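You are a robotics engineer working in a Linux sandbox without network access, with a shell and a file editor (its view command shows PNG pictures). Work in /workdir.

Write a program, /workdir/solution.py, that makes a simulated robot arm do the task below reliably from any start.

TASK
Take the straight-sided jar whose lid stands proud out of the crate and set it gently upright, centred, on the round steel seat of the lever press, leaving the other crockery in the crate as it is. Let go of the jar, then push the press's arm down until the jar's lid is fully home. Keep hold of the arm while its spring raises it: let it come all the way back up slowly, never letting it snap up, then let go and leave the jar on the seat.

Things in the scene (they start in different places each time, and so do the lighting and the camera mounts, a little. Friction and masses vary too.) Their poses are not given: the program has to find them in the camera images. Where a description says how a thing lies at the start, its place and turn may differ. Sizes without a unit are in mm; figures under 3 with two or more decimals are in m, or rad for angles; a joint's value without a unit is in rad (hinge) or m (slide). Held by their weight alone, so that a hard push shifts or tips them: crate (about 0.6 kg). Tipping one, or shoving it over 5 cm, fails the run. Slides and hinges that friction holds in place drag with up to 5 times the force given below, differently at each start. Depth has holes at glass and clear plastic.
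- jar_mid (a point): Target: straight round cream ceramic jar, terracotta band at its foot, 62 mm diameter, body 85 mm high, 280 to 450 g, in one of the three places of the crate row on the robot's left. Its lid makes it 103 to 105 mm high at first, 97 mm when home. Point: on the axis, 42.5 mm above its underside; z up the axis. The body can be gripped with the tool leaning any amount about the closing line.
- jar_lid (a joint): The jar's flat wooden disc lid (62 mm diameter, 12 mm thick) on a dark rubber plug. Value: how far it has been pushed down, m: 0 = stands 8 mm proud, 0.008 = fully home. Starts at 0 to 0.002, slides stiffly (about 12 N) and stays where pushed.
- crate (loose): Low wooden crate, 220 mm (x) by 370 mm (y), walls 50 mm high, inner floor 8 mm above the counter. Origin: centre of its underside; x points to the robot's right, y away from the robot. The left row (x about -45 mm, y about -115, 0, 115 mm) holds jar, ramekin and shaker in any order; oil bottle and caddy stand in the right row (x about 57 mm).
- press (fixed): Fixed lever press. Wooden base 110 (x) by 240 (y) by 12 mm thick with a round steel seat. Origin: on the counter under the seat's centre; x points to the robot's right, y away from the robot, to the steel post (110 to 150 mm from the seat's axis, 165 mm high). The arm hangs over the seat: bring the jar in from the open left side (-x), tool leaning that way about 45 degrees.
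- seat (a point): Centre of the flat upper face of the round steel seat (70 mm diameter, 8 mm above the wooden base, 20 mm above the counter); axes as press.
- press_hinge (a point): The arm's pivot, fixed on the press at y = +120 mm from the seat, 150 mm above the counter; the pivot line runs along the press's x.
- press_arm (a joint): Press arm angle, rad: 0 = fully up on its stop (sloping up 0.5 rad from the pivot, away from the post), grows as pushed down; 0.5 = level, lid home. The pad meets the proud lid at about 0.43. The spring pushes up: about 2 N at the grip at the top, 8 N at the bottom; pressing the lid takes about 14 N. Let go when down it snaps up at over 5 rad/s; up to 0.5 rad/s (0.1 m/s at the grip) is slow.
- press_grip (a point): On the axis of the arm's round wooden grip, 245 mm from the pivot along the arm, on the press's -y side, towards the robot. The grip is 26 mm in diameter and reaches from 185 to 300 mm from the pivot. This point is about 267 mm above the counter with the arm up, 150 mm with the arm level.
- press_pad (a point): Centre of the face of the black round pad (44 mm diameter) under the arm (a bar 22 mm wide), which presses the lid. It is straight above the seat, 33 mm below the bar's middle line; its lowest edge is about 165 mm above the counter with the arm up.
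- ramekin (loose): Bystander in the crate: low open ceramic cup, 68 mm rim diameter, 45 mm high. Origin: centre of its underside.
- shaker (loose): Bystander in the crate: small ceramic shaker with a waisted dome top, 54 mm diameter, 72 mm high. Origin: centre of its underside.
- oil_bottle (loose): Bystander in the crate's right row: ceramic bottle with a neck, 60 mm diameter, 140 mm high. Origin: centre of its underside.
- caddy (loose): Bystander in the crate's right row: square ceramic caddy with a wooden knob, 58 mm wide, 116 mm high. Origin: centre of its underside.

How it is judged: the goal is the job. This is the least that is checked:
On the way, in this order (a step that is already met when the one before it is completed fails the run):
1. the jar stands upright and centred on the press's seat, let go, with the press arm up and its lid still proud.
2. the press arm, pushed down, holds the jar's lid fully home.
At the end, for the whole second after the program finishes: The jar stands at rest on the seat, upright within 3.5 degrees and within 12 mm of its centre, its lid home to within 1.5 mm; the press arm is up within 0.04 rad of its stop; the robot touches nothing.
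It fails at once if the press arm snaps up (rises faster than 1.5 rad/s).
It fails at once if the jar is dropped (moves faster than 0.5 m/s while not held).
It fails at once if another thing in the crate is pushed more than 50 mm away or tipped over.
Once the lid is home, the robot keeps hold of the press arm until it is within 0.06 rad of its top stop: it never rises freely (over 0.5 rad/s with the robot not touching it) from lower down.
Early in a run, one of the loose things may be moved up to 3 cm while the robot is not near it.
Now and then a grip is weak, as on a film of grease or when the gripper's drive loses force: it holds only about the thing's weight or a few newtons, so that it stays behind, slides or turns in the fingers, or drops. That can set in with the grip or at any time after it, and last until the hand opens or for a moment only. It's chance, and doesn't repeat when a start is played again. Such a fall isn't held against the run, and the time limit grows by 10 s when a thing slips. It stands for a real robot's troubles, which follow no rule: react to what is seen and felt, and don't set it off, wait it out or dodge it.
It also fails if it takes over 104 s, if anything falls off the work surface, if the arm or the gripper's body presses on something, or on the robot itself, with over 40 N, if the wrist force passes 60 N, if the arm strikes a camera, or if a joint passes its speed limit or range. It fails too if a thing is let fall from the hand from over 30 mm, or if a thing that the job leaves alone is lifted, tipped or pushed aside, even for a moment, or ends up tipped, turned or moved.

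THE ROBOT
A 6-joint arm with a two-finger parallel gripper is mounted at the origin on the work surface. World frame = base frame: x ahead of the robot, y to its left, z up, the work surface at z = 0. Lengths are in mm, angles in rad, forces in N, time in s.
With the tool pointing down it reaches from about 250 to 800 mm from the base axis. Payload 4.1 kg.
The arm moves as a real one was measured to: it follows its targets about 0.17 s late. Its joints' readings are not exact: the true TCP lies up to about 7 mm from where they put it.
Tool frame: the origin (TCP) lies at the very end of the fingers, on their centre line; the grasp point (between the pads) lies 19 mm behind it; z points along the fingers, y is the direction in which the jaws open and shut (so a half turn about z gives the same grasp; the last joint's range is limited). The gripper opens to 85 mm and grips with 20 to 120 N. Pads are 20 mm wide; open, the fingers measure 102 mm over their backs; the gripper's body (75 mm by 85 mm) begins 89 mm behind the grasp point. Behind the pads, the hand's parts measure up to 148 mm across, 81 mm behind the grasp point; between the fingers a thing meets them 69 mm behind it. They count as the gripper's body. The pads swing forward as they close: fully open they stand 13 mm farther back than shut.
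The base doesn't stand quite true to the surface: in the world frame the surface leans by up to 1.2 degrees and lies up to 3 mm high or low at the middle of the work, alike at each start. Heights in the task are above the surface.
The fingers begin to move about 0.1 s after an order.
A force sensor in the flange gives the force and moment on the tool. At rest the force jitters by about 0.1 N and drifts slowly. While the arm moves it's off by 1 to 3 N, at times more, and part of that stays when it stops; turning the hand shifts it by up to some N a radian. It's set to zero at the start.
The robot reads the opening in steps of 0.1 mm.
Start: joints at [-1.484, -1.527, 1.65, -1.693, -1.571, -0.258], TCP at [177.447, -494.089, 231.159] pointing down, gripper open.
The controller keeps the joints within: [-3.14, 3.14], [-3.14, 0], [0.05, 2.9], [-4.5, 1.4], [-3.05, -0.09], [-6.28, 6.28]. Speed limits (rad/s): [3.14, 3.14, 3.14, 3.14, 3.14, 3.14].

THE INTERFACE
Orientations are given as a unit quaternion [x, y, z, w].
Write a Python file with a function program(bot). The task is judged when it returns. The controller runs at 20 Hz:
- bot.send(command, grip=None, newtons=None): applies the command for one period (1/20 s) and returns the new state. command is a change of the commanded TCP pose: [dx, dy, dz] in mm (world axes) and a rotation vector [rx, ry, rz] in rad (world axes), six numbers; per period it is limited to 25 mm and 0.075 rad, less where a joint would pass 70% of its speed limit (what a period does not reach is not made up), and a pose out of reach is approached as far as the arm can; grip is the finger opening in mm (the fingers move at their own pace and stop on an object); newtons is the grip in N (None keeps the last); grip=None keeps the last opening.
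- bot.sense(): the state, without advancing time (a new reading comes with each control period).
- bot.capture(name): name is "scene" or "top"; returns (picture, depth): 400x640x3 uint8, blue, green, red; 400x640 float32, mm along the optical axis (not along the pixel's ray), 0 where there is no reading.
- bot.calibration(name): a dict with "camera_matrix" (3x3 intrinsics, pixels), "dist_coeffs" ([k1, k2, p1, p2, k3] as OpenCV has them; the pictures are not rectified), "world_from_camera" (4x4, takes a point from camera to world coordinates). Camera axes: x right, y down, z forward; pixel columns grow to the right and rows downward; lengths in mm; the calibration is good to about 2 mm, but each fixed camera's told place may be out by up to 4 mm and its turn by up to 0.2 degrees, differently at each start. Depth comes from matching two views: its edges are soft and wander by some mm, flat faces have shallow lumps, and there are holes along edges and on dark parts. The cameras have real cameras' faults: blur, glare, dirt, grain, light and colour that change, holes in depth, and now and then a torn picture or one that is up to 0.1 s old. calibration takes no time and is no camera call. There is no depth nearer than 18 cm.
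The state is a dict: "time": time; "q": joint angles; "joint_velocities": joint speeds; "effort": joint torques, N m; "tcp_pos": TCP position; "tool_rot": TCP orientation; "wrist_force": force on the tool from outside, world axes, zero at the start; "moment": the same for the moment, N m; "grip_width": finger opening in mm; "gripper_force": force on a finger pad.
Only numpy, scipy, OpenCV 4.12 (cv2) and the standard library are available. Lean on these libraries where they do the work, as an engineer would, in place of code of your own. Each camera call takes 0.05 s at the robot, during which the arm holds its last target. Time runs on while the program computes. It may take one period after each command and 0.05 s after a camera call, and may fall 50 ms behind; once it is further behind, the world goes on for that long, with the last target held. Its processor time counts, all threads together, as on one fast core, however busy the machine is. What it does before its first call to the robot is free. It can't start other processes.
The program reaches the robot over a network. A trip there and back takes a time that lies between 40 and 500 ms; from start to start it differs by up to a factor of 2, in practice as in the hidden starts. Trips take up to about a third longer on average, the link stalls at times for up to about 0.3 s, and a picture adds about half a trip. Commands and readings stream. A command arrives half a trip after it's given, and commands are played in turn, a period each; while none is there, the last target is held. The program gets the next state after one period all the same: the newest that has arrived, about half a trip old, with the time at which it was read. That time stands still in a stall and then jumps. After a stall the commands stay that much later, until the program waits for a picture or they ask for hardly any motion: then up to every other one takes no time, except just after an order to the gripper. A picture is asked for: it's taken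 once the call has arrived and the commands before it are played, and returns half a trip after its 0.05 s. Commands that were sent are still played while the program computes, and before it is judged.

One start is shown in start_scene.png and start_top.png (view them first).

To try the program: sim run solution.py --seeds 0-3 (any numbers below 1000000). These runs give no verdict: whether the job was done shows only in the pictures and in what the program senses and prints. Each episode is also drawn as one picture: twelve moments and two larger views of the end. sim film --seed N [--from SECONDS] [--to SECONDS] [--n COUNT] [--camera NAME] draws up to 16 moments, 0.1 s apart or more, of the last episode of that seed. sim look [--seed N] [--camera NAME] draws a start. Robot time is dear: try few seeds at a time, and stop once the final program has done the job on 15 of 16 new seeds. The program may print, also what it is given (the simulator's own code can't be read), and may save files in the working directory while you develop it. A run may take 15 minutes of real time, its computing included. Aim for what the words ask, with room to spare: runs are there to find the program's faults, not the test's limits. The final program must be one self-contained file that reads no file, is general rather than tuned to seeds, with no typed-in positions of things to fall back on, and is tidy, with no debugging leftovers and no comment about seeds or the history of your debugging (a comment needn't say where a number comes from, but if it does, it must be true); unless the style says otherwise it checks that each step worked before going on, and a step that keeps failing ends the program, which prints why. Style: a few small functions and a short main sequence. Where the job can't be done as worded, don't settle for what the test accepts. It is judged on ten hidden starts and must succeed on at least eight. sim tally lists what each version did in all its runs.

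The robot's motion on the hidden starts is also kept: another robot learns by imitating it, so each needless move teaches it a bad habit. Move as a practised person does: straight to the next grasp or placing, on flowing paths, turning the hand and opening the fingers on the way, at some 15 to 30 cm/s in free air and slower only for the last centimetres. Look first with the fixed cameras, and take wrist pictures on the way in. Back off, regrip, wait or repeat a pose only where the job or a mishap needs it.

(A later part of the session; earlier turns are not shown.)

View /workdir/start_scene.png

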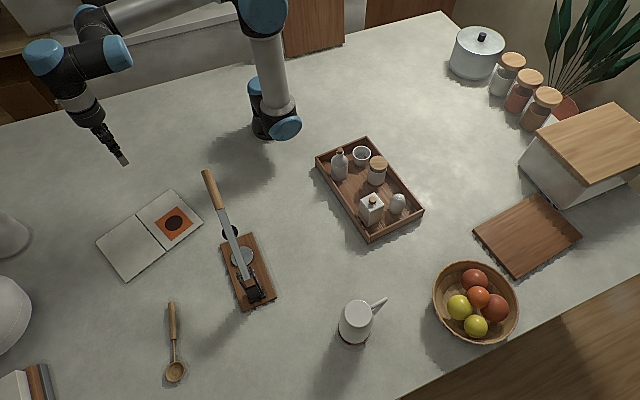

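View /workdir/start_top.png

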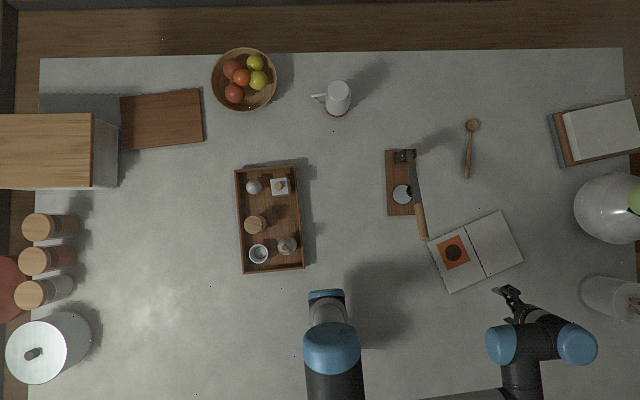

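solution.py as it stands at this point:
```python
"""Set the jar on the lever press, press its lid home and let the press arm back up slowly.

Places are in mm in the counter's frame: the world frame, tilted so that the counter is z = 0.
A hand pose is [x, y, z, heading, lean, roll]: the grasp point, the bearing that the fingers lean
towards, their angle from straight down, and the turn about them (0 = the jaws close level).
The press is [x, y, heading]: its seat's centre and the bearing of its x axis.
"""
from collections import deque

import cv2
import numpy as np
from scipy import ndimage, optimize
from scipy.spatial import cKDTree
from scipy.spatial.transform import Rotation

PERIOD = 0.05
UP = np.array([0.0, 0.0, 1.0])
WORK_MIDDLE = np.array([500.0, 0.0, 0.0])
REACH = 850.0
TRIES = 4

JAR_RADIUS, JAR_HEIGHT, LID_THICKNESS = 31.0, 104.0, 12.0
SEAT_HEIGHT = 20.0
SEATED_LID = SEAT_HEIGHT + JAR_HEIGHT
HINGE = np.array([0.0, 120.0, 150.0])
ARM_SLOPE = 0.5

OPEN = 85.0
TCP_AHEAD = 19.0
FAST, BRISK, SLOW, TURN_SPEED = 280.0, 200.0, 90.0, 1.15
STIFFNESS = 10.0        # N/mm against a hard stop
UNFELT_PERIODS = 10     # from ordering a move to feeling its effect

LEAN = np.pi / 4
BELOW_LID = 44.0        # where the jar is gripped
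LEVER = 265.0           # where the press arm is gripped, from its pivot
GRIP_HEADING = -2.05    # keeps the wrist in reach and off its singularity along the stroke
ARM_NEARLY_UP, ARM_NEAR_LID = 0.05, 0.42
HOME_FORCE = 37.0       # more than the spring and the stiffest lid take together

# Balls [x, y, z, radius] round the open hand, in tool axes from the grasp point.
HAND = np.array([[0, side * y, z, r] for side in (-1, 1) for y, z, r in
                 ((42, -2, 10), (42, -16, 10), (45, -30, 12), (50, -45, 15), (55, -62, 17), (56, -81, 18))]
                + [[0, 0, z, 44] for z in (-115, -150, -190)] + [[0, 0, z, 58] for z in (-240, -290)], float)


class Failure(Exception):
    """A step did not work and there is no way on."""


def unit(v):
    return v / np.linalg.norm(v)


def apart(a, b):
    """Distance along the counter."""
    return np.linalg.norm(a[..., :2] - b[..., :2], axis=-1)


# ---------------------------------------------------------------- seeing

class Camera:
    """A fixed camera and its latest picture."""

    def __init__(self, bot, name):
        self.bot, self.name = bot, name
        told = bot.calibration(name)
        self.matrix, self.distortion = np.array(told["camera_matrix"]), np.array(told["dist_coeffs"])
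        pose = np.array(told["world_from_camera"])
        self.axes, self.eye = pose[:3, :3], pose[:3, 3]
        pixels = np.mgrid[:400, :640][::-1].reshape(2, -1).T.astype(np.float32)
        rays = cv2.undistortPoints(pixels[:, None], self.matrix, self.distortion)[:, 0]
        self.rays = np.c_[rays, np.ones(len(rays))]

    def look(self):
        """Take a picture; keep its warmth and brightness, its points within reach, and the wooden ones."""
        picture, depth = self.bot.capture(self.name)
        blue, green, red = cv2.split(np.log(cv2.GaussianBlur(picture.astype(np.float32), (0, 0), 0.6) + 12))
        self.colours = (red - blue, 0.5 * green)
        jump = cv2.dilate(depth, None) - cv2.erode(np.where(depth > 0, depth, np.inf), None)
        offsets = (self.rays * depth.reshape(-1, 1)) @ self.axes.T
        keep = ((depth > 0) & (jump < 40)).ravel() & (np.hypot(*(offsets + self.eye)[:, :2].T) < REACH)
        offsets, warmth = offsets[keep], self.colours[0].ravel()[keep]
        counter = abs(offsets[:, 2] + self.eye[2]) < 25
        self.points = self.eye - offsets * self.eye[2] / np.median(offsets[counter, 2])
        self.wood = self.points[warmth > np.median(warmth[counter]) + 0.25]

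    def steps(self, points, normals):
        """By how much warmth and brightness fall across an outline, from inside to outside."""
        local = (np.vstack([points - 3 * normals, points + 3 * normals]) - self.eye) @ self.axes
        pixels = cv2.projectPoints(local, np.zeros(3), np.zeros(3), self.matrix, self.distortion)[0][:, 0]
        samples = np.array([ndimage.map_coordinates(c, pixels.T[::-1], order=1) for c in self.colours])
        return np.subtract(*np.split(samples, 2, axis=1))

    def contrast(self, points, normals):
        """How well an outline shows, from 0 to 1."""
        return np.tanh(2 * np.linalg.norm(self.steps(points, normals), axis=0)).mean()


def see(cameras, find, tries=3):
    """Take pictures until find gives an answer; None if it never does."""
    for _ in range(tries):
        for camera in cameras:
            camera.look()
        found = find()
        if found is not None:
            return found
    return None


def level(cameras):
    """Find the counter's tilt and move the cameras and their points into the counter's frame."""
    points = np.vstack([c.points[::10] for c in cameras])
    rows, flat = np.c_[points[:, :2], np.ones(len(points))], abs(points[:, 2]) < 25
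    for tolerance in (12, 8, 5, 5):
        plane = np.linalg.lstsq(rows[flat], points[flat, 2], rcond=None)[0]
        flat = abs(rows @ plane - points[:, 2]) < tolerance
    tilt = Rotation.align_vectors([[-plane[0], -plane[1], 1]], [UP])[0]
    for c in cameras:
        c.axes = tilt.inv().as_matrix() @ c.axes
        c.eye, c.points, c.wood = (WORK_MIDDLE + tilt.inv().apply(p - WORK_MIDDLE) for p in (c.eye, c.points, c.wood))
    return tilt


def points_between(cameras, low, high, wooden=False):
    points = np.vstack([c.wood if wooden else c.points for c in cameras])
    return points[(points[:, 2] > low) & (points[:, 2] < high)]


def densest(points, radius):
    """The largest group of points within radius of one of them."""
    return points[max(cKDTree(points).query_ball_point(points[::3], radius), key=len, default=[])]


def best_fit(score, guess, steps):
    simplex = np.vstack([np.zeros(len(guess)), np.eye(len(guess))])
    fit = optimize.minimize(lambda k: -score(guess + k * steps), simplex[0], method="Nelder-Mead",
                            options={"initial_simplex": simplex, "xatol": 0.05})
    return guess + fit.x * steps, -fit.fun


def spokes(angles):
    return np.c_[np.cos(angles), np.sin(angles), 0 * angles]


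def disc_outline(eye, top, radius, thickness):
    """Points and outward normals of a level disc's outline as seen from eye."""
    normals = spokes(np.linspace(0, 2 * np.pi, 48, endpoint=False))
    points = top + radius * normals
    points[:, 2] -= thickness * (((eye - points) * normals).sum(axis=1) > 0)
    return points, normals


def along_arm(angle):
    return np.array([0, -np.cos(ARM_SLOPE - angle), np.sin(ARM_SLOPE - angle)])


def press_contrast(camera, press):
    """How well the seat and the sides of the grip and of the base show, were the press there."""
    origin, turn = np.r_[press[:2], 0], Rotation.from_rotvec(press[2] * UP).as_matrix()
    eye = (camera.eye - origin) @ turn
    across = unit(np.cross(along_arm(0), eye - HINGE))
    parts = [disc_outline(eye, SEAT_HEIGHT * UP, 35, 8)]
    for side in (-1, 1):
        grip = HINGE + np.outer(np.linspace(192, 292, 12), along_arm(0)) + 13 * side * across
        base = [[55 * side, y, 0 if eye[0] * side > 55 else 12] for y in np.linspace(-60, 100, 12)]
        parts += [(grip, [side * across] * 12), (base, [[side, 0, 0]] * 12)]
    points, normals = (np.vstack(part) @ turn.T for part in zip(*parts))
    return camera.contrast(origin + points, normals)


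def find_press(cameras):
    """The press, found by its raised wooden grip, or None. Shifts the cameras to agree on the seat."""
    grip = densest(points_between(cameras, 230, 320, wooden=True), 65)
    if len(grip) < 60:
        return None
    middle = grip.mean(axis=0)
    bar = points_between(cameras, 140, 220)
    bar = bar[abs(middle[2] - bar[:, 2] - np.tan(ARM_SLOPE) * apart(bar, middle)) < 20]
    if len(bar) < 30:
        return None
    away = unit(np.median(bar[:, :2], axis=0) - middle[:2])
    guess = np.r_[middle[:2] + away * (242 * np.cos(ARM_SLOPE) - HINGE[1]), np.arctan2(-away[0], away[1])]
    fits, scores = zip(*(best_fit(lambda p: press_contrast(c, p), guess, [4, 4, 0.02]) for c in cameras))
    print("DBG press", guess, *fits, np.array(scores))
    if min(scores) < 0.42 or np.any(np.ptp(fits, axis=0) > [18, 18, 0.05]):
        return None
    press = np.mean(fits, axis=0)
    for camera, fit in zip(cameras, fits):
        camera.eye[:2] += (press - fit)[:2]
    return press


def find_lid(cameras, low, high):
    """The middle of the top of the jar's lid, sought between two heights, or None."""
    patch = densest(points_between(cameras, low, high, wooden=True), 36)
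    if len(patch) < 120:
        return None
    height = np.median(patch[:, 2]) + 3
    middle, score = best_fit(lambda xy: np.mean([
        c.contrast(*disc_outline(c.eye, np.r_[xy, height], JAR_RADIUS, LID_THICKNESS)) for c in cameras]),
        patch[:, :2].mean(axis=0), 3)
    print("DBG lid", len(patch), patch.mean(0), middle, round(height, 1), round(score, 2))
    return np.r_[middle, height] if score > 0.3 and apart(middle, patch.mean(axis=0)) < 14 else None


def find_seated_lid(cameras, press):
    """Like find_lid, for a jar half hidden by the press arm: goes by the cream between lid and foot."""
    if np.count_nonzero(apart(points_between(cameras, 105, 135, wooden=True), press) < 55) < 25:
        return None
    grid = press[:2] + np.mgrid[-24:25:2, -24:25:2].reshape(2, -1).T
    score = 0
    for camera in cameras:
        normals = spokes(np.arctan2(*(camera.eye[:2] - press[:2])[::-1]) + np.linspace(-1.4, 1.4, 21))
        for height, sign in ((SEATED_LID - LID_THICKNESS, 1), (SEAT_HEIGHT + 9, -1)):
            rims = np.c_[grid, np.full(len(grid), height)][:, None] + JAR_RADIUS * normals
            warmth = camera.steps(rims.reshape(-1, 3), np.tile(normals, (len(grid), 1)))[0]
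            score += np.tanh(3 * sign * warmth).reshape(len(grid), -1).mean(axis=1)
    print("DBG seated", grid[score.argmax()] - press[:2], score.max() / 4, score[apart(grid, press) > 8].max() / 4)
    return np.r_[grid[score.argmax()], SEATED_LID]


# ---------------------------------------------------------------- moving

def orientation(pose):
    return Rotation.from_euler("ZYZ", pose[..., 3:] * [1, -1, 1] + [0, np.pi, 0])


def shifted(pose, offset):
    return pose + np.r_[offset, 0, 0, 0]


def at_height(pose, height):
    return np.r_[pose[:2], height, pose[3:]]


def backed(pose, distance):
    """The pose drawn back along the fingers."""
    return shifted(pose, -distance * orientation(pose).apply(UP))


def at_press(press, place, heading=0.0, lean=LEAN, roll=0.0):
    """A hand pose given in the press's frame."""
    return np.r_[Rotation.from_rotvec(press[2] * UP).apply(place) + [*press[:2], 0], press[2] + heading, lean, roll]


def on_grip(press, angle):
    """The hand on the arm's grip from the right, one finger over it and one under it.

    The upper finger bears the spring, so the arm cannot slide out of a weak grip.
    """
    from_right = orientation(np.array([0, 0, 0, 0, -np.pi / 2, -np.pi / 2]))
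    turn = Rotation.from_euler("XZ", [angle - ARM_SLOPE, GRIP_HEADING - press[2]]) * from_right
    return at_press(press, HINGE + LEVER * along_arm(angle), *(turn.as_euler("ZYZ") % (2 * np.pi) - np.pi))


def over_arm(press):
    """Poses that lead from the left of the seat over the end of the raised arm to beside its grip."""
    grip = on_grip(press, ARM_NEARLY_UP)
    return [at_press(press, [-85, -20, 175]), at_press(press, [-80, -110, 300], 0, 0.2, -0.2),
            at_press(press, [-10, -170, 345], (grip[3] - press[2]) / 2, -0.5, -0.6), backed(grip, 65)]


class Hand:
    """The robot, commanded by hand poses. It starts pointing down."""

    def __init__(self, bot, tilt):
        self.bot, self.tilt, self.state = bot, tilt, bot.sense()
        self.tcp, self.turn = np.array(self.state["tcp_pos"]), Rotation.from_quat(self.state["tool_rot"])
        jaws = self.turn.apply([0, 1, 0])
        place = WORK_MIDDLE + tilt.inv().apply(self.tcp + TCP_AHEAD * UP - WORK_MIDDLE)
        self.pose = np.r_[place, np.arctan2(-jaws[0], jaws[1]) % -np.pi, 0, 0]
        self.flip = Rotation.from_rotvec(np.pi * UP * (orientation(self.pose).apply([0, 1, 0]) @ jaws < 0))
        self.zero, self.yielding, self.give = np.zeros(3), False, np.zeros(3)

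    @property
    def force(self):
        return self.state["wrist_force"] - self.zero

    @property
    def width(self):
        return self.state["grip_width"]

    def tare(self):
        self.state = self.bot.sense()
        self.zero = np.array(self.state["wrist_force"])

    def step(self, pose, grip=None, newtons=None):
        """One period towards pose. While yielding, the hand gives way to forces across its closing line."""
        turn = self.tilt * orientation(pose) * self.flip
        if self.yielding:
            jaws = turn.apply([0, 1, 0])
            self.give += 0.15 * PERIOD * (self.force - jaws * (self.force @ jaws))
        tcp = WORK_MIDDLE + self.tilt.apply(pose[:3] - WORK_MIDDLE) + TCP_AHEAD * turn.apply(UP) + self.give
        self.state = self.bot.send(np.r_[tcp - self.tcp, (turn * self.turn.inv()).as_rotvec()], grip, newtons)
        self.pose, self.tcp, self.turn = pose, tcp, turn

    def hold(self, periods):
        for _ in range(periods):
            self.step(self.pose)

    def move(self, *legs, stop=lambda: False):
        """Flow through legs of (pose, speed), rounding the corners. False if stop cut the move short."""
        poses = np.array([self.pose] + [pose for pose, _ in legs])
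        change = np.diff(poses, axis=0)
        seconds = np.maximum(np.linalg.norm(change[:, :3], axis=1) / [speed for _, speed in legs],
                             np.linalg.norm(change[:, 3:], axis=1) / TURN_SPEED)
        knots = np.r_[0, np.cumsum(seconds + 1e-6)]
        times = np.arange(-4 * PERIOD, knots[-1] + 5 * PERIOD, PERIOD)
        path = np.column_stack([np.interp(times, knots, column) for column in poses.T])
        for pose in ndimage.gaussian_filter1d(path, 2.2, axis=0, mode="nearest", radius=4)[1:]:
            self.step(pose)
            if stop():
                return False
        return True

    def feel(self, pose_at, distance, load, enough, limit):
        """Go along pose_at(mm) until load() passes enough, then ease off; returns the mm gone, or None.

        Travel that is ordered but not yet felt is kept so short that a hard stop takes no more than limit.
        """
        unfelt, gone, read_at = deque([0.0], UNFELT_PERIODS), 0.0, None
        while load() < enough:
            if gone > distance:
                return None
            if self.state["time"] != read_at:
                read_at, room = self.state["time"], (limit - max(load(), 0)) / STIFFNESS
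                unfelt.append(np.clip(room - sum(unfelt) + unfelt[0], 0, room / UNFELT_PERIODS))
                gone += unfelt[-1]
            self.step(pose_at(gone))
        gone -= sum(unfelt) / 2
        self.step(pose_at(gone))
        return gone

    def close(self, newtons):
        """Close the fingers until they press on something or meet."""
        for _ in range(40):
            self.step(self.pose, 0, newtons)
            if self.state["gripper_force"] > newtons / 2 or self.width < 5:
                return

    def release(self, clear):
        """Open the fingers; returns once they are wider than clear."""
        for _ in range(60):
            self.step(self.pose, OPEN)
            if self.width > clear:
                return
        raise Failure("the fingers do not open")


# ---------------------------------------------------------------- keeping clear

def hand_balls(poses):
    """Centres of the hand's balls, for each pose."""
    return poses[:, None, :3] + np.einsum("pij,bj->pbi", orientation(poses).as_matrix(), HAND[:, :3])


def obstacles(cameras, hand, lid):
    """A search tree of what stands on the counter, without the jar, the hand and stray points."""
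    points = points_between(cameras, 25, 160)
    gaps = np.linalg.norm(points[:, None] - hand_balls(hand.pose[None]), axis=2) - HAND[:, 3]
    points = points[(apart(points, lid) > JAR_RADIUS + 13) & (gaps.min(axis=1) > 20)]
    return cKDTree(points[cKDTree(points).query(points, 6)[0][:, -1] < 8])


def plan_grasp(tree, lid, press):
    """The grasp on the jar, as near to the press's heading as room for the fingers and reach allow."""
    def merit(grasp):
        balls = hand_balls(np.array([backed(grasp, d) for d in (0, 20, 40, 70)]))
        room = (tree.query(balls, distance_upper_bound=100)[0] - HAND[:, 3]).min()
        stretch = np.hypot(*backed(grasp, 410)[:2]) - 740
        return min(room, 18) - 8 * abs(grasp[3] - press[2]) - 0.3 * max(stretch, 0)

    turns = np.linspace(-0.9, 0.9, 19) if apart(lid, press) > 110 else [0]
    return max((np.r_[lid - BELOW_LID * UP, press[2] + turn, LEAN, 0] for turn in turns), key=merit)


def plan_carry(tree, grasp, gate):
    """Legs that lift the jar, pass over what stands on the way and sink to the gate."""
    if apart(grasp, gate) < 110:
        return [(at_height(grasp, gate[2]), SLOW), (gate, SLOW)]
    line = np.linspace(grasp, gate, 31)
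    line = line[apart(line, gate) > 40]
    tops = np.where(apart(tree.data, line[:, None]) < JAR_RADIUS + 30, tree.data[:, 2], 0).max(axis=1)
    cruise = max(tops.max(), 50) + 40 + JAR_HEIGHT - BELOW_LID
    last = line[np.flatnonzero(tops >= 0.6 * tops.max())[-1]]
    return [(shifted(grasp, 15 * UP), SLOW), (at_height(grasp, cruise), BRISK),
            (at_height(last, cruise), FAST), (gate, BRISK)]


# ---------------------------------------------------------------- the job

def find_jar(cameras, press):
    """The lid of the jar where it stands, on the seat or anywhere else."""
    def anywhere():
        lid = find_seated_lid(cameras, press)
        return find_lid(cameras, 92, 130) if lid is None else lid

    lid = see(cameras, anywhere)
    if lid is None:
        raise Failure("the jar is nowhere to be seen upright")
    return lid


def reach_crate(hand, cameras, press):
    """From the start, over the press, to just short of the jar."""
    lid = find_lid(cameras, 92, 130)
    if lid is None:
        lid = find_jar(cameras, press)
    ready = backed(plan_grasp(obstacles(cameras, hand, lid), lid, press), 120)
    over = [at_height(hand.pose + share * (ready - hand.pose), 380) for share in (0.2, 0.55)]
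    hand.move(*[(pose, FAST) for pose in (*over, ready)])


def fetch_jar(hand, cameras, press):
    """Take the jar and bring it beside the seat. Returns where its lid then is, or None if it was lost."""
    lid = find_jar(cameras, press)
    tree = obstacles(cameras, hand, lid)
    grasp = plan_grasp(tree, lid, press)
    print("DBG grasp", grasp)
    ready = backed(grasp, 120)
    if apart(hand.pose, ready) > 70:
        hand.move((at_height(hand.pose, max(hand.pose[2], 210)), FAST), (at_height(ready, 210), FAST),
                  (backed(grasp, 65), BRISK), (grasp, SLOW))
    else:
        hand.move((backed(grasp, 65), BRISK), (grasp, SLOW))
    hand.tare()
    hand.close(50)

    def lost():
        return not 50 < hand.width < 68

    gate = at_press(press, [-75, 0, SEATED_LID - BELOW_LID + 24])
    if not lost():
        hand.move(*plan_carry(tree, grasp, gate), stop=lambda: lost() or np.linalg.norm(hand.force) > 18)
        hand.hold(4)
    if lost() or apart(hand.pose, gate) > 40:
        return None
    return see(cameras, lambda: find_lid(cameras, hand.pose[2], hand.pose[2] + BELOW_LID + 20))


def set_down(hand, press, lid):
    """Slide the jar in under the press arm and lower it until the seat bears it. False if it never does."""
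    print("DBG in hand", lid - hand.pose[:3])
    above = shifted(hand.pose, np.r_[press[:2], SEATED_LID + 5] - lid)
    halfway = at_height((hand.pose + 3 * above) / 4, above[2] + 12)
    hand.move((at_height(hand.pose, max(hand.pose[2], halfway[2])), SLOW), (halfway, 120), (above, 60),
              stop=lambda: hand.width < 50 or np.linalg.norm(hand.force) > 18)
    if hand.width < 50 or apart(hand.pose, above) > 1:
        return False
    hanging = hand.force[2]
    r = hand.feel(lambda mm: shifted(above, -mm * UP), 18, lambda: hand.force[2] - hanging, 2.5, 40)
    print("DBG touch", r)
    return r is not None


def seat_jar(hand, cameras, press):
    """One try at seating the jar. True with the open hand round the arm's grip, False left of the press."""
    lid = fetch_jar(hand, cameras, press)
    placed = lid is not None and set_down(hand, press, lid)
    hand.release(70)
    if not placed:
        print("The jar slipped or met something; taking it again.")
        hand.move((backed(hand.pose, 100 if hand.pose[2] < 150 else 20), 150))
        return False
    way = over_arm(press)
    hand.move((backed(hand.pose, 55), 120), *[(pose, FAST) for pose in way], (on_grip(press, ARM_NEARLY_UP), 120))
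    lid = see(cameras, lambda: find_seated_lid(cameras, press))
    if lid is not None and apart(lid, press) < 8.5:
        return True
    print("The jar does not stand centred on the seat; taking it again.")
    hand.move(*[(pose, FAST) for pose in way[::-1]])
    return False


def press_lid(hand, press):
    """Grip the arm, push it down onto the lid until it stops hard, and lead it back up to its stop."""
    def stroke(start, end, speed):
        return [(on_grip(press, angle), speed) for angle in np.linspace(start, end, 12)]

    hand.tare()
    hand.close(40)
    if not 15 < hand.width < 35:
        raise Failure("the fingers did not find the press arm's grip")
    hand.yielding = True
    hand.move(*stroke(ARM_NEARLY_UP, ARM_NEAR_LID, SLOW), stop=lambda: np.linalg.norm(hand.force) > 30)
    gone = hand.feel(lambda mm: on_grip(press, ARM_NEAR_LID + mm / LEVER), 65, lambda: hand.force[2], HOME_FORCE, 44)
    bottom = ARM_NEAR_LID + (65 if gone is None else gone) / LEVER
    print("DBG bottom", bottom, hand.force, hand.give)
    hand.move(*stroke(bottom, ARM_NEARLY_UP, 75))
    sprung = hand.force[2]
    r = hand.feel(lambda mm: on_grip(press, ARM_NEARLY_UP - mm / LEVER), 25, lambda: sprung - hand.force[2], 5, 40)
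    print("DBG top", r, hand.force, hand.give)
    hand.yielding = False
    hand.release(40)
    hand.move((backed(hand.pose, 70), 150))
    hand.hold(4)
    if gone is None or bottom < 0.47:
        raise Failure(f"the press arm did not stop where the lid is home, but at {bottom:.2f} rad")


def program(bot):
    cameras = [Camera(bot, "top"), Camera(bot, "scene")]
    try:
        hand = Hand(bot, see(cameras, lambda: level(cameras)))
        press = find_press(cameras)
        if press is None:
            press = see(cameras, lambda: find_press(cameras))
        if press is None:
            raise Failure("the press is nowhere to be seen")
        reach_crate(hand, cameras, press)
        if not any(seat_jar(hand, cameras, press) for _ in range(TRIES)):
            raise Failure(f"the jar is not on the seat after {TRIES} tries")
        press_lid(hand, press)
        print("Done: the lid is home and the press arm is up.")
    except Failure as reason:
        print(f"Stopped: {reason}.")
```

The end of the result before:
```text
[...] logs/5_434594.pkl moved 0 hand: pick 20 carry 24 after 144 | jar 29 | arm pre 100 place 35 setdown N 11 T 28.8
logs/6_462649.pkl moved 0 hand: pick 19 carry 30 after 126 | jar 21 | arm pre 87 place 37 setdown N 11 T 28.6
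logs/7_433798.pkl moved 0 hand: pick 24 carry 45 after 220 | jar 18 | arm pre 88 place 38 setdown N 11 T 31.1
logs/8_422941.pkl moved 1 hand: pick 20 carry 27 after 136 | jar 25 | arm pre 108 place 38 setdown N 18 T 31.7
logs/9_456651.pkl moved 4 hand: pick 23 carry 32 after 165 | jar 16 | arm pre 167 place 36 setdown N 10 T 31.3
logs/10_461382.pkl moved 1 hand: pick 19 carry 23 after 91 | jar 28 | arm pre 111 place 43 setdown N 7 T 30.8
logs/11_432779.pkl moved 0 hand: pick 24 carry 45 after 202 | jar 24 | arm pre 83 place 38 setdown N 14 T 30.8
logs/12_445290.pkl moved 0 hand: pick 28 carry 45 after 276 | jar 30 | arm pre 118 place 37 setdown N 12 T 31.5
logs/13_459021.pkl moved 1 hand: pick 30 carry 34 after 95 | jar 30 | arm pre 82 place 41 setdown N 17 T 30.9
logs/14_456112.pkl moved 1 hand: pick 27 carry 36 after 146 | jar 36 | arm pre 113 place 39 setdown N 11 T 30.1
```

```bash
cd /workdir; python3 - <<'E'
import pickle,glob,cv2,numpy as np
T=[]
for f in sorted(glob.glob('logs/*'),key=lambda f:int(f[5:].split('_')[0])):
    d=pickle.load(open(f,'rb'));g=[cv2.cvtColor(d['pics'][k][2][0][130:290,280:480],cv2.COLOR_BGR2GRAY).astype(float) for k in (1,3,7)];g=[np.clip(a/np.median(a)*130,0,255) for a in g]
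    T.append(cv2.resize(np.dstack(g[::-1]).astype(np.uint8),None,fx=2,fy=2))
cv2.imwrite('o.png',np.vstack([np.hstack(T[i:i+5]) for i in (0,5,10)]))
E
```

View /workdir/o.png

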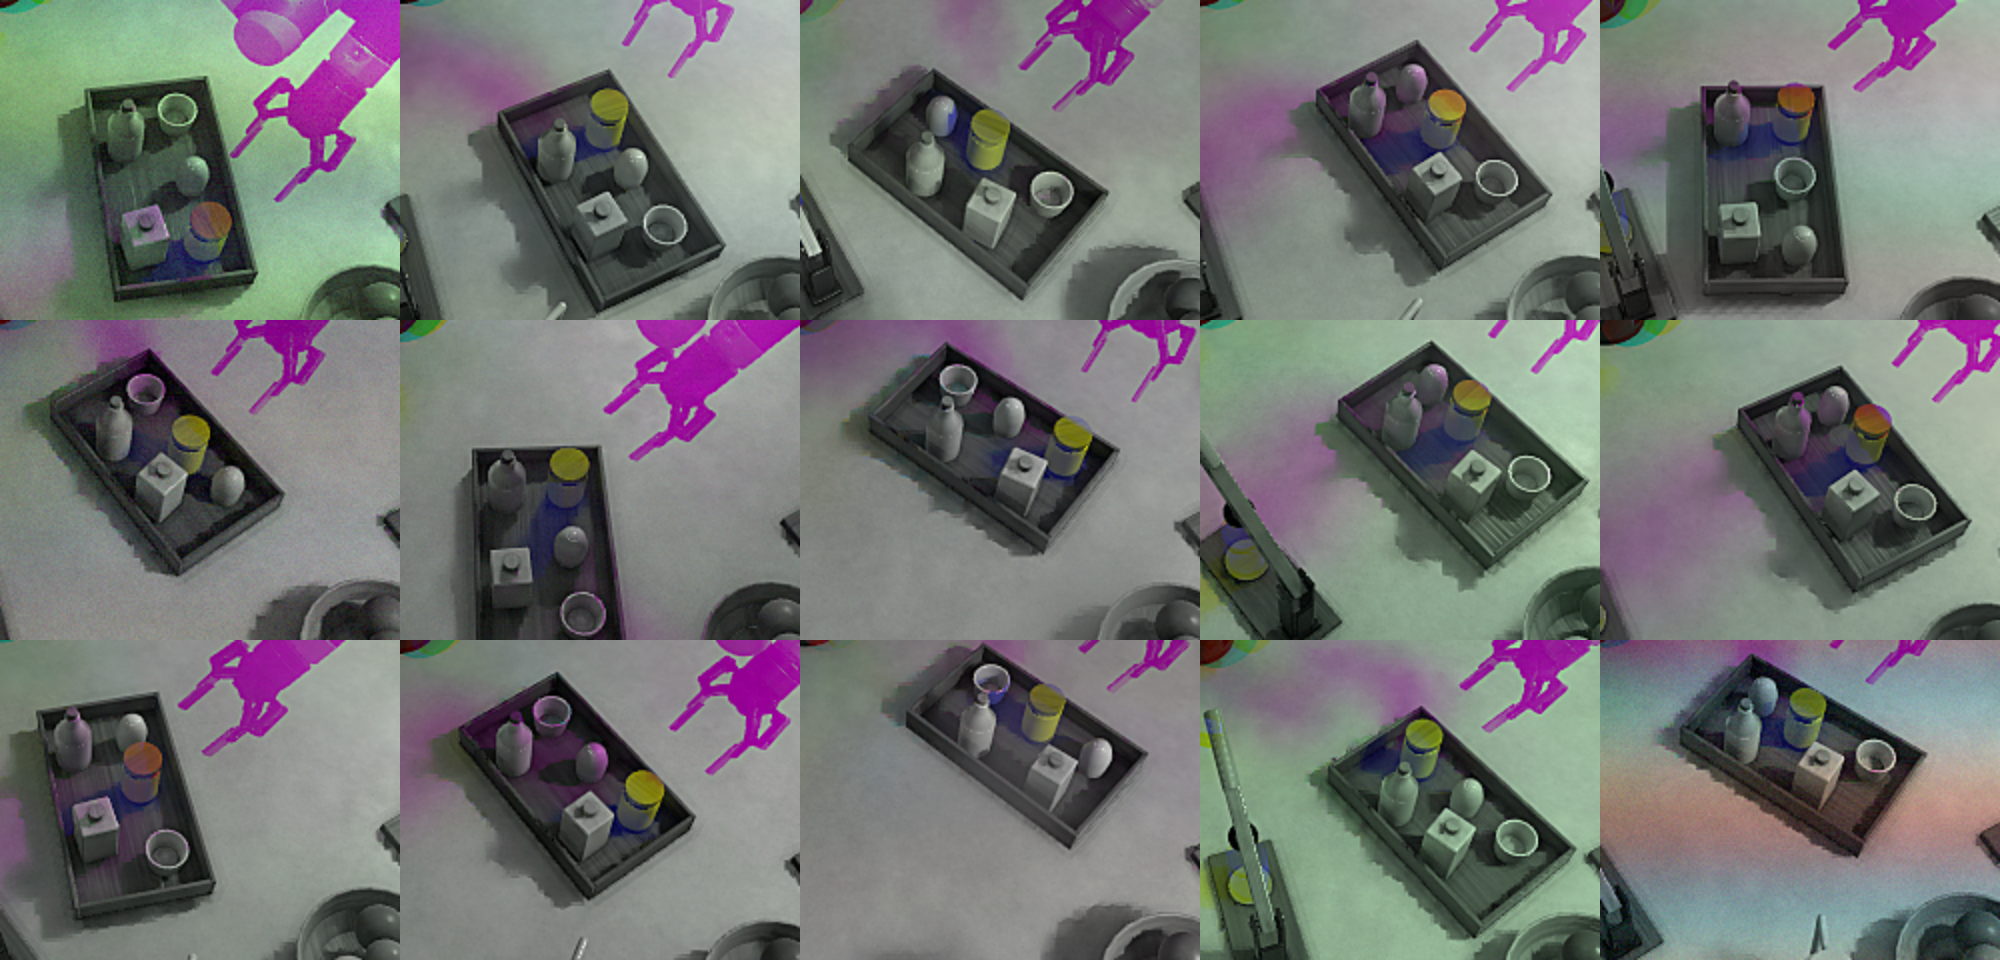

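```bash
cd /workdir; cat > t5.py <<'E'
exec(open('clear.py').read().split('for f in')[0])
for f in sorted(glob.glob('logs/*'),key=lambda f:int(f[5:].split('_')[0])):
    d=pickle.load(open(f,'rb'));b=B(d);C=[Camera(b,'top'),Camera(b,'scene')]
    with contextlib.redirect_stdout(io.StringIO()):
        tilt=see(C,lambda:level(C));p=find_press(C)
    o=[]
    for k in (0,2,6):
        b.i=k;see(C,lambda:1);w=points_between(C,92,135,True);n=apart(w,p)<60;o+=[len(w[n]),len(densest(w[~n],36))]
    print(f,o,densest(w[n],36).mean(0)[:2]-p[:2])
E
python3 t5.py
```

```text
logs/0_440645.pkl [0, 494, 0, 463, 154, 152] [-3.3 12.3]
logs/1_435411.pkl [0, 432, 0, 448, 126, 137] [-3.4 16.7]
logs/2_425720.pkl [0, 420, 0, 408, 149, 150] [  4.8 -10.1]
logs/3_448679.pkl [0, 425, 0, 407, 127, 132] [-1.6 17.1]
logs/4_426385.pkl [0, 367, 0, 379, 70, 149] [-7.3 11.3]
logs/5_434594.pkl [0, 404, 0, 379, 165, 143] [-2.1 16.9]
logs/6_462649.pkl [0, 420, 0, 390, 152, 141] [-1.3 15. ]
logs/7_433798.pkl [0, 399, 0, 432, 182, 147] [-1.9 13.2]
logs/8_422941.pkl [0, 399, 0, 406, 179, 157] [ 5.4 -9.3]
logs/9_456651.pkl [0, 313, 0, 389, 164, 141] [-5.4 10.3]
logs/10_461382.pkl [0, 375, 0, 394, 144, 143] [ 7.9 -7.3]
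logs/11_432779.pkl [0, 388, 0, 376, 202, 144] [ 1.3 14.3]
logs/12_445290.pkl [0, 388, 0, 393, 205, 144] [ 0.4 15.2]
logs/13_459021.pkl [0, 408, 0, 418, 82, 134] [  9.1 -18.5]
logs/14_456112.pkl [0, 457, 0, 382, 129, 144] [ 11.2 -12.4]
```

```bash
cd /workdir; sed -i 's/o+=\[len(w\[n\]),len(densest(w\[~n\],36))\]/q=densest(w[~n],36);o+=[len(q),round(float(np.median(apart(q,q.mean(0)))),1)]/; s/,densest(w\[n\],36).mean(0)\[:2\]-p\[:2\])/)/' t5.py; python3 t5.py
```

```text
logs/0_440645.pkl [494, 20.3, 463, 19.6, 152, 16.9]
logs/1_435411.pkl [432, 20.2, 448, 20.5, 137, 17.6]
logs/2_425720.pkl [420, 19.4, 408, 19.5, 150, 17.2]
logs/3_448679.pkl [425, 19.9, 407, 19.7, 132, 18.0]
logs/4_426385.pkl [367, 19.1, 379, 19.6, 149, 18.2]
logs/5_434594.pkl [404, 18.9, 379, 18.0, 143, 17.2]
logs/6_462649.pkl [420, 19.9, 390, 19.0, 141, 17.7]
logs/7_433798.pkl [399, 20.0, 432, 19.9, 147, 17.6]
logs/8_422941.pkl [399, 19.6, 406, 20.1, 157, 17.4]
logs/9_456651.pkl [313, 18.2, 389, 19.0, 141, 18.1]
logs/10_461382.pkl [375, 18.6, 394, 19.0, 143, 17.4]
logs/11_432779.pkl [388, 19.7, 376, 19.7, 144, 17.9]
logs/12_445290.pkl [388, 19.6, 393, 20.4, 144, 17.8]
logs/13_459021.pkl [408, 20.2, 418, 20.2, 134, 17.3]
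logs/14_456112.pkl [457, 20.8, 382, 19.8, 144, 18.3]
```

```bash
cd /workdir; sed -i 's/,1)\]$/,1),q.mean(0).round().tolist()]/' t5.py; python3 t5.py | head -7
```

```text
logs/0_440645.pkl [494, 20.3, [673.0, 143.0, 108.0], 463, 19.6, [675.0, 143.0, 108.0], 152, 16.9, [-387.0, 278.0, 112.0]]
logs/1_435411.pkl [432, 20.2, [503.0, 208.0, 108.0], 448, 20.5, [502.0, 209.0, 109.0], 137, 17.6, [-383.0, 240.0, 114.0]]
logs/2_425720.pkl [420, 19.4, [511.0, 198.0, 108.0], 408, 19.5, [511.0, 196.0, 108.0], 150, 17.2, [-377.0, 240.0, 115.0]]
logs/3_448679.pkl [425, 19.9, [523.0, 271.0, 108.0], 407, 19.7, [524.0, 270.0, 107.0], 132, 18.0, [-385.0, 323.0, 114.0]]
logs/4_426385.pkl [367, 19.1, [447.0, 234.0, 108.0], 379, 19.6, [448.0, 236.0, 108.0], 149, 18.2, [-387.0, 283.0, 114.0]]
logs/5_434594.pkl [404, 18.9, [497.0, 194.0, 109.0], 379, 18.0, [497.0, 194.0, 109.0], 143, 17.2, [-390.0, 443.0, 114.0]]
logs/6_462649.pkl [420, 19.9, [528.0, 147.0, 108.0], 390, 19.0, [529.0, 148.0, 108.0], 141, 17.7, [-377.0, 244.0, 114.0]]
```

```bash
cd /workdir; python3 - <<'E'
s=open('solution.py').read()
def rep(a,b):
    global s
    assert s.count(a)==1,a
    s=s.replace(a,b)
rep('''        keep = ((depth > 0) & (jump < 40)).ravel() & (np.hypot(*(offsets + self.eye)[:, :2].T) < REACH)
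''','''        x, y, _ = (offsets + self.eye).T
        keep = ((depth > 0) & (jump < 40)).ravel() & (x > 150) & (np.hypot(x, y) < REACH)
''')
rep("its points within reach,","its points in reach ahead,")
a=s.index("def find_seated_lid");b=s.index("    score = 0\n")
s=s[:a]+'''def find_seated_lid(cameras, press):
    """Like find_lid, for a jar half hidden by the press arm: goes by the cream between lid and foot."""
    wood = points_between(cameras, 100, 135, wooden=True)
    patch = densest(wood[apart(wood, press) < 110], 36)
    if len(patch) < 25 or apart(patch.mean(axis=0), press) > 50:
        return None
    grid = patch[:, :2].mean(axis=0) + np.mgrid[-30:31:2, -30:31:2].reshape(2, -1).T
'''+s[b:]
rep('''        """Close the fingers until they press on something or meet."""
        for _ in range(40):
            self.step(self.pose, 0, newtons)
            if self.state["gripper_force"] > newtons / 2 or self.width < 5:
                return
''','''        """Close the fingers until they press firmly or meet; a grip that stays feeble is taken afresh."""
        for _ in range(TRIES):
            for _ in range(30):
                self.step(self.pose, 0, newtons)
                if self.state["gripper_force"] > 0.6 * newtons or self.width < 5:
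                    return
            self.release(min(self.width + 5, 80))
        raise Failure("the fingers do not grip firmly")
''')
rep("2.5, 40)","2.5, 28)")
rep("SEATED_LID + 5] - lid","SEATED_LID + 4] - lid")
rep("ARM_NEAR_LID = 0.05,","ARM_NEAR_LID = 0.035,")
open('solution.py','w').write(s)
E
python3 t5.py | cut -d' ' -f1,12-
cat > inject.py <<'E'

_send=_Log.send
_PLAN={422941:('lift',0,99),456651:('slide',0,3),433798:('gate',0,99),461382:('nudge',0,0),432779:('handle',0,0),445290:('carry',0,99)}
def _faulty(s,c,grip=None,newtons=None):
    kind=_PLAN[int(abs(s.cal['top']['world_from_camera'][0][3])*1000)][0]
    st=s.__dict__.setdefault('f',dict(g=85,n=0,k=0,done=False))
    if grip is not None:
        if grip==0 and st['g']!=0: st['k']+=1; st['n']=0
        st['g']=grip
    c=np.array(c)
    if grip is None and st['g']==0: st['n']+=1
    npic=len(s.pics)
    if npic==6 and 'p' not in st: st['p']=st['n']
    if st['k']==1 and st['g']==0 and grip is None:
        if kind=='lift' and st['n']==3: grip=64
        if kind=='lift' and st['n']==17: grip=0
        if kind=='carry' and st['n']==58: grip=66
        if kind=='carry' and st['n']==64: grip=0
        if kind=='gate' and npic==6 and st['n']==st['p']: grip=66
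        if kind=='gate' and npic==6 and st['n']==st['p']+6: grip=0
        if kind=='slide' and npic==6 and st['n']==st['p']+17: grip=66
        if kind=='slide' and npic==6 and st['n']==st['p']+23: grip=0
        if kind=='nudge' and npic==6 and st['n']<st['p']+7: c[0]+=2
    if kind=='nudge' and st['k']==1 and st['g']!=0 and npic==6:
        st['m']=st.get('m',0)+1
        if 35<st['m']<=42: c[0]-=2
    if kind=='handle' and st['k']==2 and st['g']==0 and st['n']==50: grip=85
    return _send(s,c,grip,newtons)
_Log.send=_faulty
E
cat solution.py wrap.py inject.py > faults.py; sim run faults.py --seeds 7-12
```

```text
logs/0_440645.pkl 90, 8.9, [647.0, 51.0, 114.0]]
logs/1_435411.pkl 102, 10.6, [674.0, 120.0, 113.0]]
logs/2_425720.pkl 86, 9.2, [625.0, 139.0, 117.0]]
logs/3_448679.pkl 93, 9.3, [631.0, 199.0, 114.0]]
logs/4_426385.pkl 84, 8.7, [613.0, 60.0, 117.0]]
logs/5_434594.pkl 70, 8.1, [549.0, 121.0, 118.0]]
logs/6_462649.pkl 95, 8.2, [654.0, -5.0, 116.0]]
logs/7_433798.pkl 57, 7.6, [574.0, 228.0, 119.0]]
logs/8_422941.pkl 82, 8.8, [617.0, 260.0, 119.0]]
logs/9_456651.pkl 85, 9.3, [598.0, 234.0, 115.0]]
logs/10_461382.pkl 85, 8.2, [566.0, 14.0, 118.0]]
logs/11_432779.pkl 74, 8.4, [565.0, 150.0, 115.0]]
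logs/12_445290.pkl 60, 8.1, [535.0, 275.0, 117.0]]
logs/13_459021.pkl 77, 7.7, [633.0, 228.0, 118.0]]
logs/14_456112.pkl 73, 7.5, [537.0, 239.0, 121.0]]
seed 7: ran (38.84 s, 0.11 s of it while the program computed)
  peaks (forces smoothed over 0.04 s; joint_speed as a share of its limit): {'wrist_N': 41.44, 'joint_speed': 0.41}
  printed:
    DBG press [ 574.45 -101.92   -1.34] [ 572.74 -102.61   -1.32] [ 568.09 -100.15   -1.33] [0.61 0.62]
    DBG lid 400 [495.62 321.16 110.3 ] [492.91 327.29] 114.2 0.5
    DBG lid 395 [495.04 322.85 110.66] [493.32 327.07] 114.4 0.4
    DBG grasp [493.32 327.07  70.39  -1.32   0.79   0.  ]
    The jar slipped or met something; taking it again.
    DBG lid 396 [495.44 322.27 109.77] [491.58 328.02] 113.7 0.51
    DBG grasp [491.58 328.02  69.67  -1.12   0.79   0.  ]
    DBG lid 527 [553.81 -33.28 142.79] [552.02 -32.02] 147.1 0.62
    DBG in hand [ 0.02 -3.35 43.07]
    DBG touch 2.480262767715386
    DBG seated [-1.82 -0.24] 0.37487936 0.20335048
    DBG bottom 0.51627615483349 [-0.36 -3.99 39.46] [-1.24  0.68  0.32]
    DBG top 11.727088402380964 [ -1.68   0.05 -11.22] [-0.25 -0.54 -0.05]
    Done: the lid is home and the press arm is up.
    logs/16_422941.pkl
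seed 8: ran (46.08 s, 0.11 s of it while the program computed)
  peaks (forces smoothed over 0.04 s; joint_speed as a share of its limit): {'wrist_N': 39.16, 'joint_speed': 0.41}
  printed:
    DBG press [ 618.75 -215.11   -1.51] [ 613.51 -215.46   -1.5 ] [ 615.72 -214.97   -1.51] [0.63 0.65]
    DBG lid 380 [485.14 320.36 107.3 ] [482.71 324.15] 111.3 0.52
    DBG lid 388 [486.85 320.5  106.64] [484.91 321.64] 110.6 0.4
    DBG grasp [484.91 321.64  66.64  -1.31   0.79   0.  ]
    DBG lid 575 [ 613.39 -140.3   144.66] [ 613.25 -140.29] 148.7 0.61
    DBG in hand [ 3.4   0.07 44.73]
    DBG touch 0.5599999999999999
    DBG seated [-2.6  14.61] 0.50097424 0.50097424
    The jar does not stand centred on the seat; taking it again.
    DBG seated [-2.83 14.06] 0.4948116 0.4948116
    DBG grasp [ 611.78 -201.15   80.     -1.51    0.79    0.  ]
    DBG lid 555 [ 613.59 -140.72  141.43] [ 613.36 -140.51] 145.7 0.61
    DBG in hand [ 3.51 -0.14 41.73]
    DBG touch 5.541959365631669
    DBG seated [-1.74  0.05] 0.3598692 0.2406666
    DBG bottom 0.5218813622842897 [ 0.08 -1.68 38.23] [-1.69  0.35  0.35]
    DBG top 10.55890398612114 [ -4.96   0.21 -12.35] [-0.25 -0.54 -0.36]
    Done: the lid is home and the press arm is up.
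    logs/18_456651.pkl
seed 9: ran (17.07 s, 0.12 s of it while the program computed)
  peaks (forces smoothed over 0.04 s; joint_speed as a share of its limit): {'wrist_N': 6.47, 'joint_speed': 0.39}
  printed:
    DBG press [ 499.77 -302.36   -1.28] [ 503.74 -303.96   -1.3 ] [ 493.72 -302.27   -1.28] [0.62 0.67]
    DBG lid 435 [546.65 327.26 109.38] [545.83 332.67] 113.4 0.65
    DBG lid 440 [546.64 329.04 107.71] [545.34 333.41] 111.5 0.65
    DBG grasp [545.34 333.41  67.45  -1.09   0.79   0.  ]
    DBG lid 542 [ 482.49 -229.55  142.21] [ 480.3  -231.83] 146.3 0.59
    DBG in hand [ 2.42 -0.76 42.25]
    The jar slipped or met something; taking it again.
    Stopped: the jar is nowhere to be seen upright.
    logs/15_433798.pkl
seed 10: ran (48.14 s, 0.11 s of it while the program computed)
  peaks (forces smoothed over 0.04 s; joint_speed as a share of its limit): {'wrist_N': 41.22, 'joint_speed': 0.5}
  printed:
    DBG press [ 576.21 -228.85   -1.32] [ 570.56 -232.1    -1.32] [ 571.42 -229.17   -1.32] [0.65 0.68]
    DBG lid 405 [503.81 118.58 108.94] [501.17 122.  ] 113.1 0.62
    DBG lid 394 [504.35 118.7  108.55] [501.59 122.7 ] 112.6 0.42
    DBG grasp [501.59 122.7   68.59  -1.52   0.79   0.  ]
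    DBG lid 505 [ 556.85 -160.24  142.46] [ 555.15 -161.28] 147.6 0.65
    DBG in hand [ 2.76 -3.3  43.57]
    DBG touch 3.591386648954714
    DBG seated [12.79 -2.18] 0.43759924 0.43759924
    The jar does not stand centred on the seat; taking it again.
    DBG seated [12.98 -1.83] 0.42086133 0.42086133
    DBG grasp [ 583.98 -232.46   80.     -1.32    0.79    0.  ]
    DBG lid 544 [ 555.64 -156.03  142.57] [ 553.16 -156.28] 146.8 0.66
    DBG in hand [ 0.77  1.7  42.76]
    DBG touch 4.8609262482112605
    DBG seated [-1.34 -2.29] 0.3389759 0.21494532
    DBG bottom 0.5220346811462072 [ 0.02 -2.71 38.1 ] [-1.24  0.1   0.31]
    DBG top 10.535957648942864 [-2.99  0.   -9.14] [-0.24 -0.42 -0.13]
    Done: the lid is home and the press arm is up.
    logs/17_461382.pkl
seed 11: ran (37.44 s, 0.12 s of it while the program computed)
  peaks (forces smoothed over 0.04 s; joint_speed as a share of its limit): {'wrist_N': 37.75, 'joint_speed': 0.4}
  printed:
    DBG press [ 517.03 -286.05   -1.59] [ 512.9  -286.35   -1.6 ] [ 512.02 -287.28   -1.61] [0.52 0.68]
    DBG lid 359 [558.05 246.57 105.69] [555.96 250.2 ] 109.5 0.63
    DBG lid 255 [556.02 243.35 107.29] [556.39 249.5 ] 111.4 0.56
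    DBG grasp [556.39 249.5   67.4   -1.41   0.79   0.  ]
    DBG lid 501 [ 514.86 -212.15  144.34] [ 512.99 -213.88] 148.7 0.58
    DBG in hand [-2.03 -2.02 44.68]
    DBG touch 3.516905512727022
    DBG seated [-1.91 -3.99] 0.31953955 0.20031402
    DBG bottom 0.634091407724297 [-2.27 -1.93 36.91] [0.06 1.06 0.25]
    DBG top None [-0.05  0.58  0.04] [-0.54  1.    0.33]
    Done: the lid is home and the press arm is up.
    logs/19_432779.pkl
seed 12: ran (15.52 s, 0.12 s of it while the program computed)
  peaks (forces smoothed over 0.04 s; joint_speed as a share of its limit): {'wrist_N': 10.7, 'joint_speed': 0.47}
  printed:
    DBG press [ 524.69 -306.16   -1.61] [ 522.82 -305.98   -1.61] [ 523.53 -308.68   -1.61] [0.66 0.6 ]
    DBG lid 385 [412.73 318.12 108.39] [412.52 320.87] 112.3 0.51
    DBG lid 413 [413.56 318.78 108.55] [412.98 320.59] 112.3 0.51
    DBG grasp [412.98 320.59  68.28  -1.51   0.79   0.  ]
    The jar slipped or met something; taking it again.
    Stopped: the jar is nowhere to be seen upright.
    logs/20_445290.pkl
seed 7 drawn, picture: /workdir/pics/film_27_7.png
seed 8 drawn, picture: /workdir/pics/film_27_8.png
seed 9 drawn, picture: /workdir/pics/film_27_9.png
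seed 10 drawn, picture: /workdir/pics/film_27_10.png
seed 11 drawn, picture: /workdir/pics/film_27_11.png
seed 12 drawn, picture: /workdir/pics/film_27_12.png
6 run
```

View /workdir/pics/film_27_9.png

View /workdir/pics/film_27_12.png

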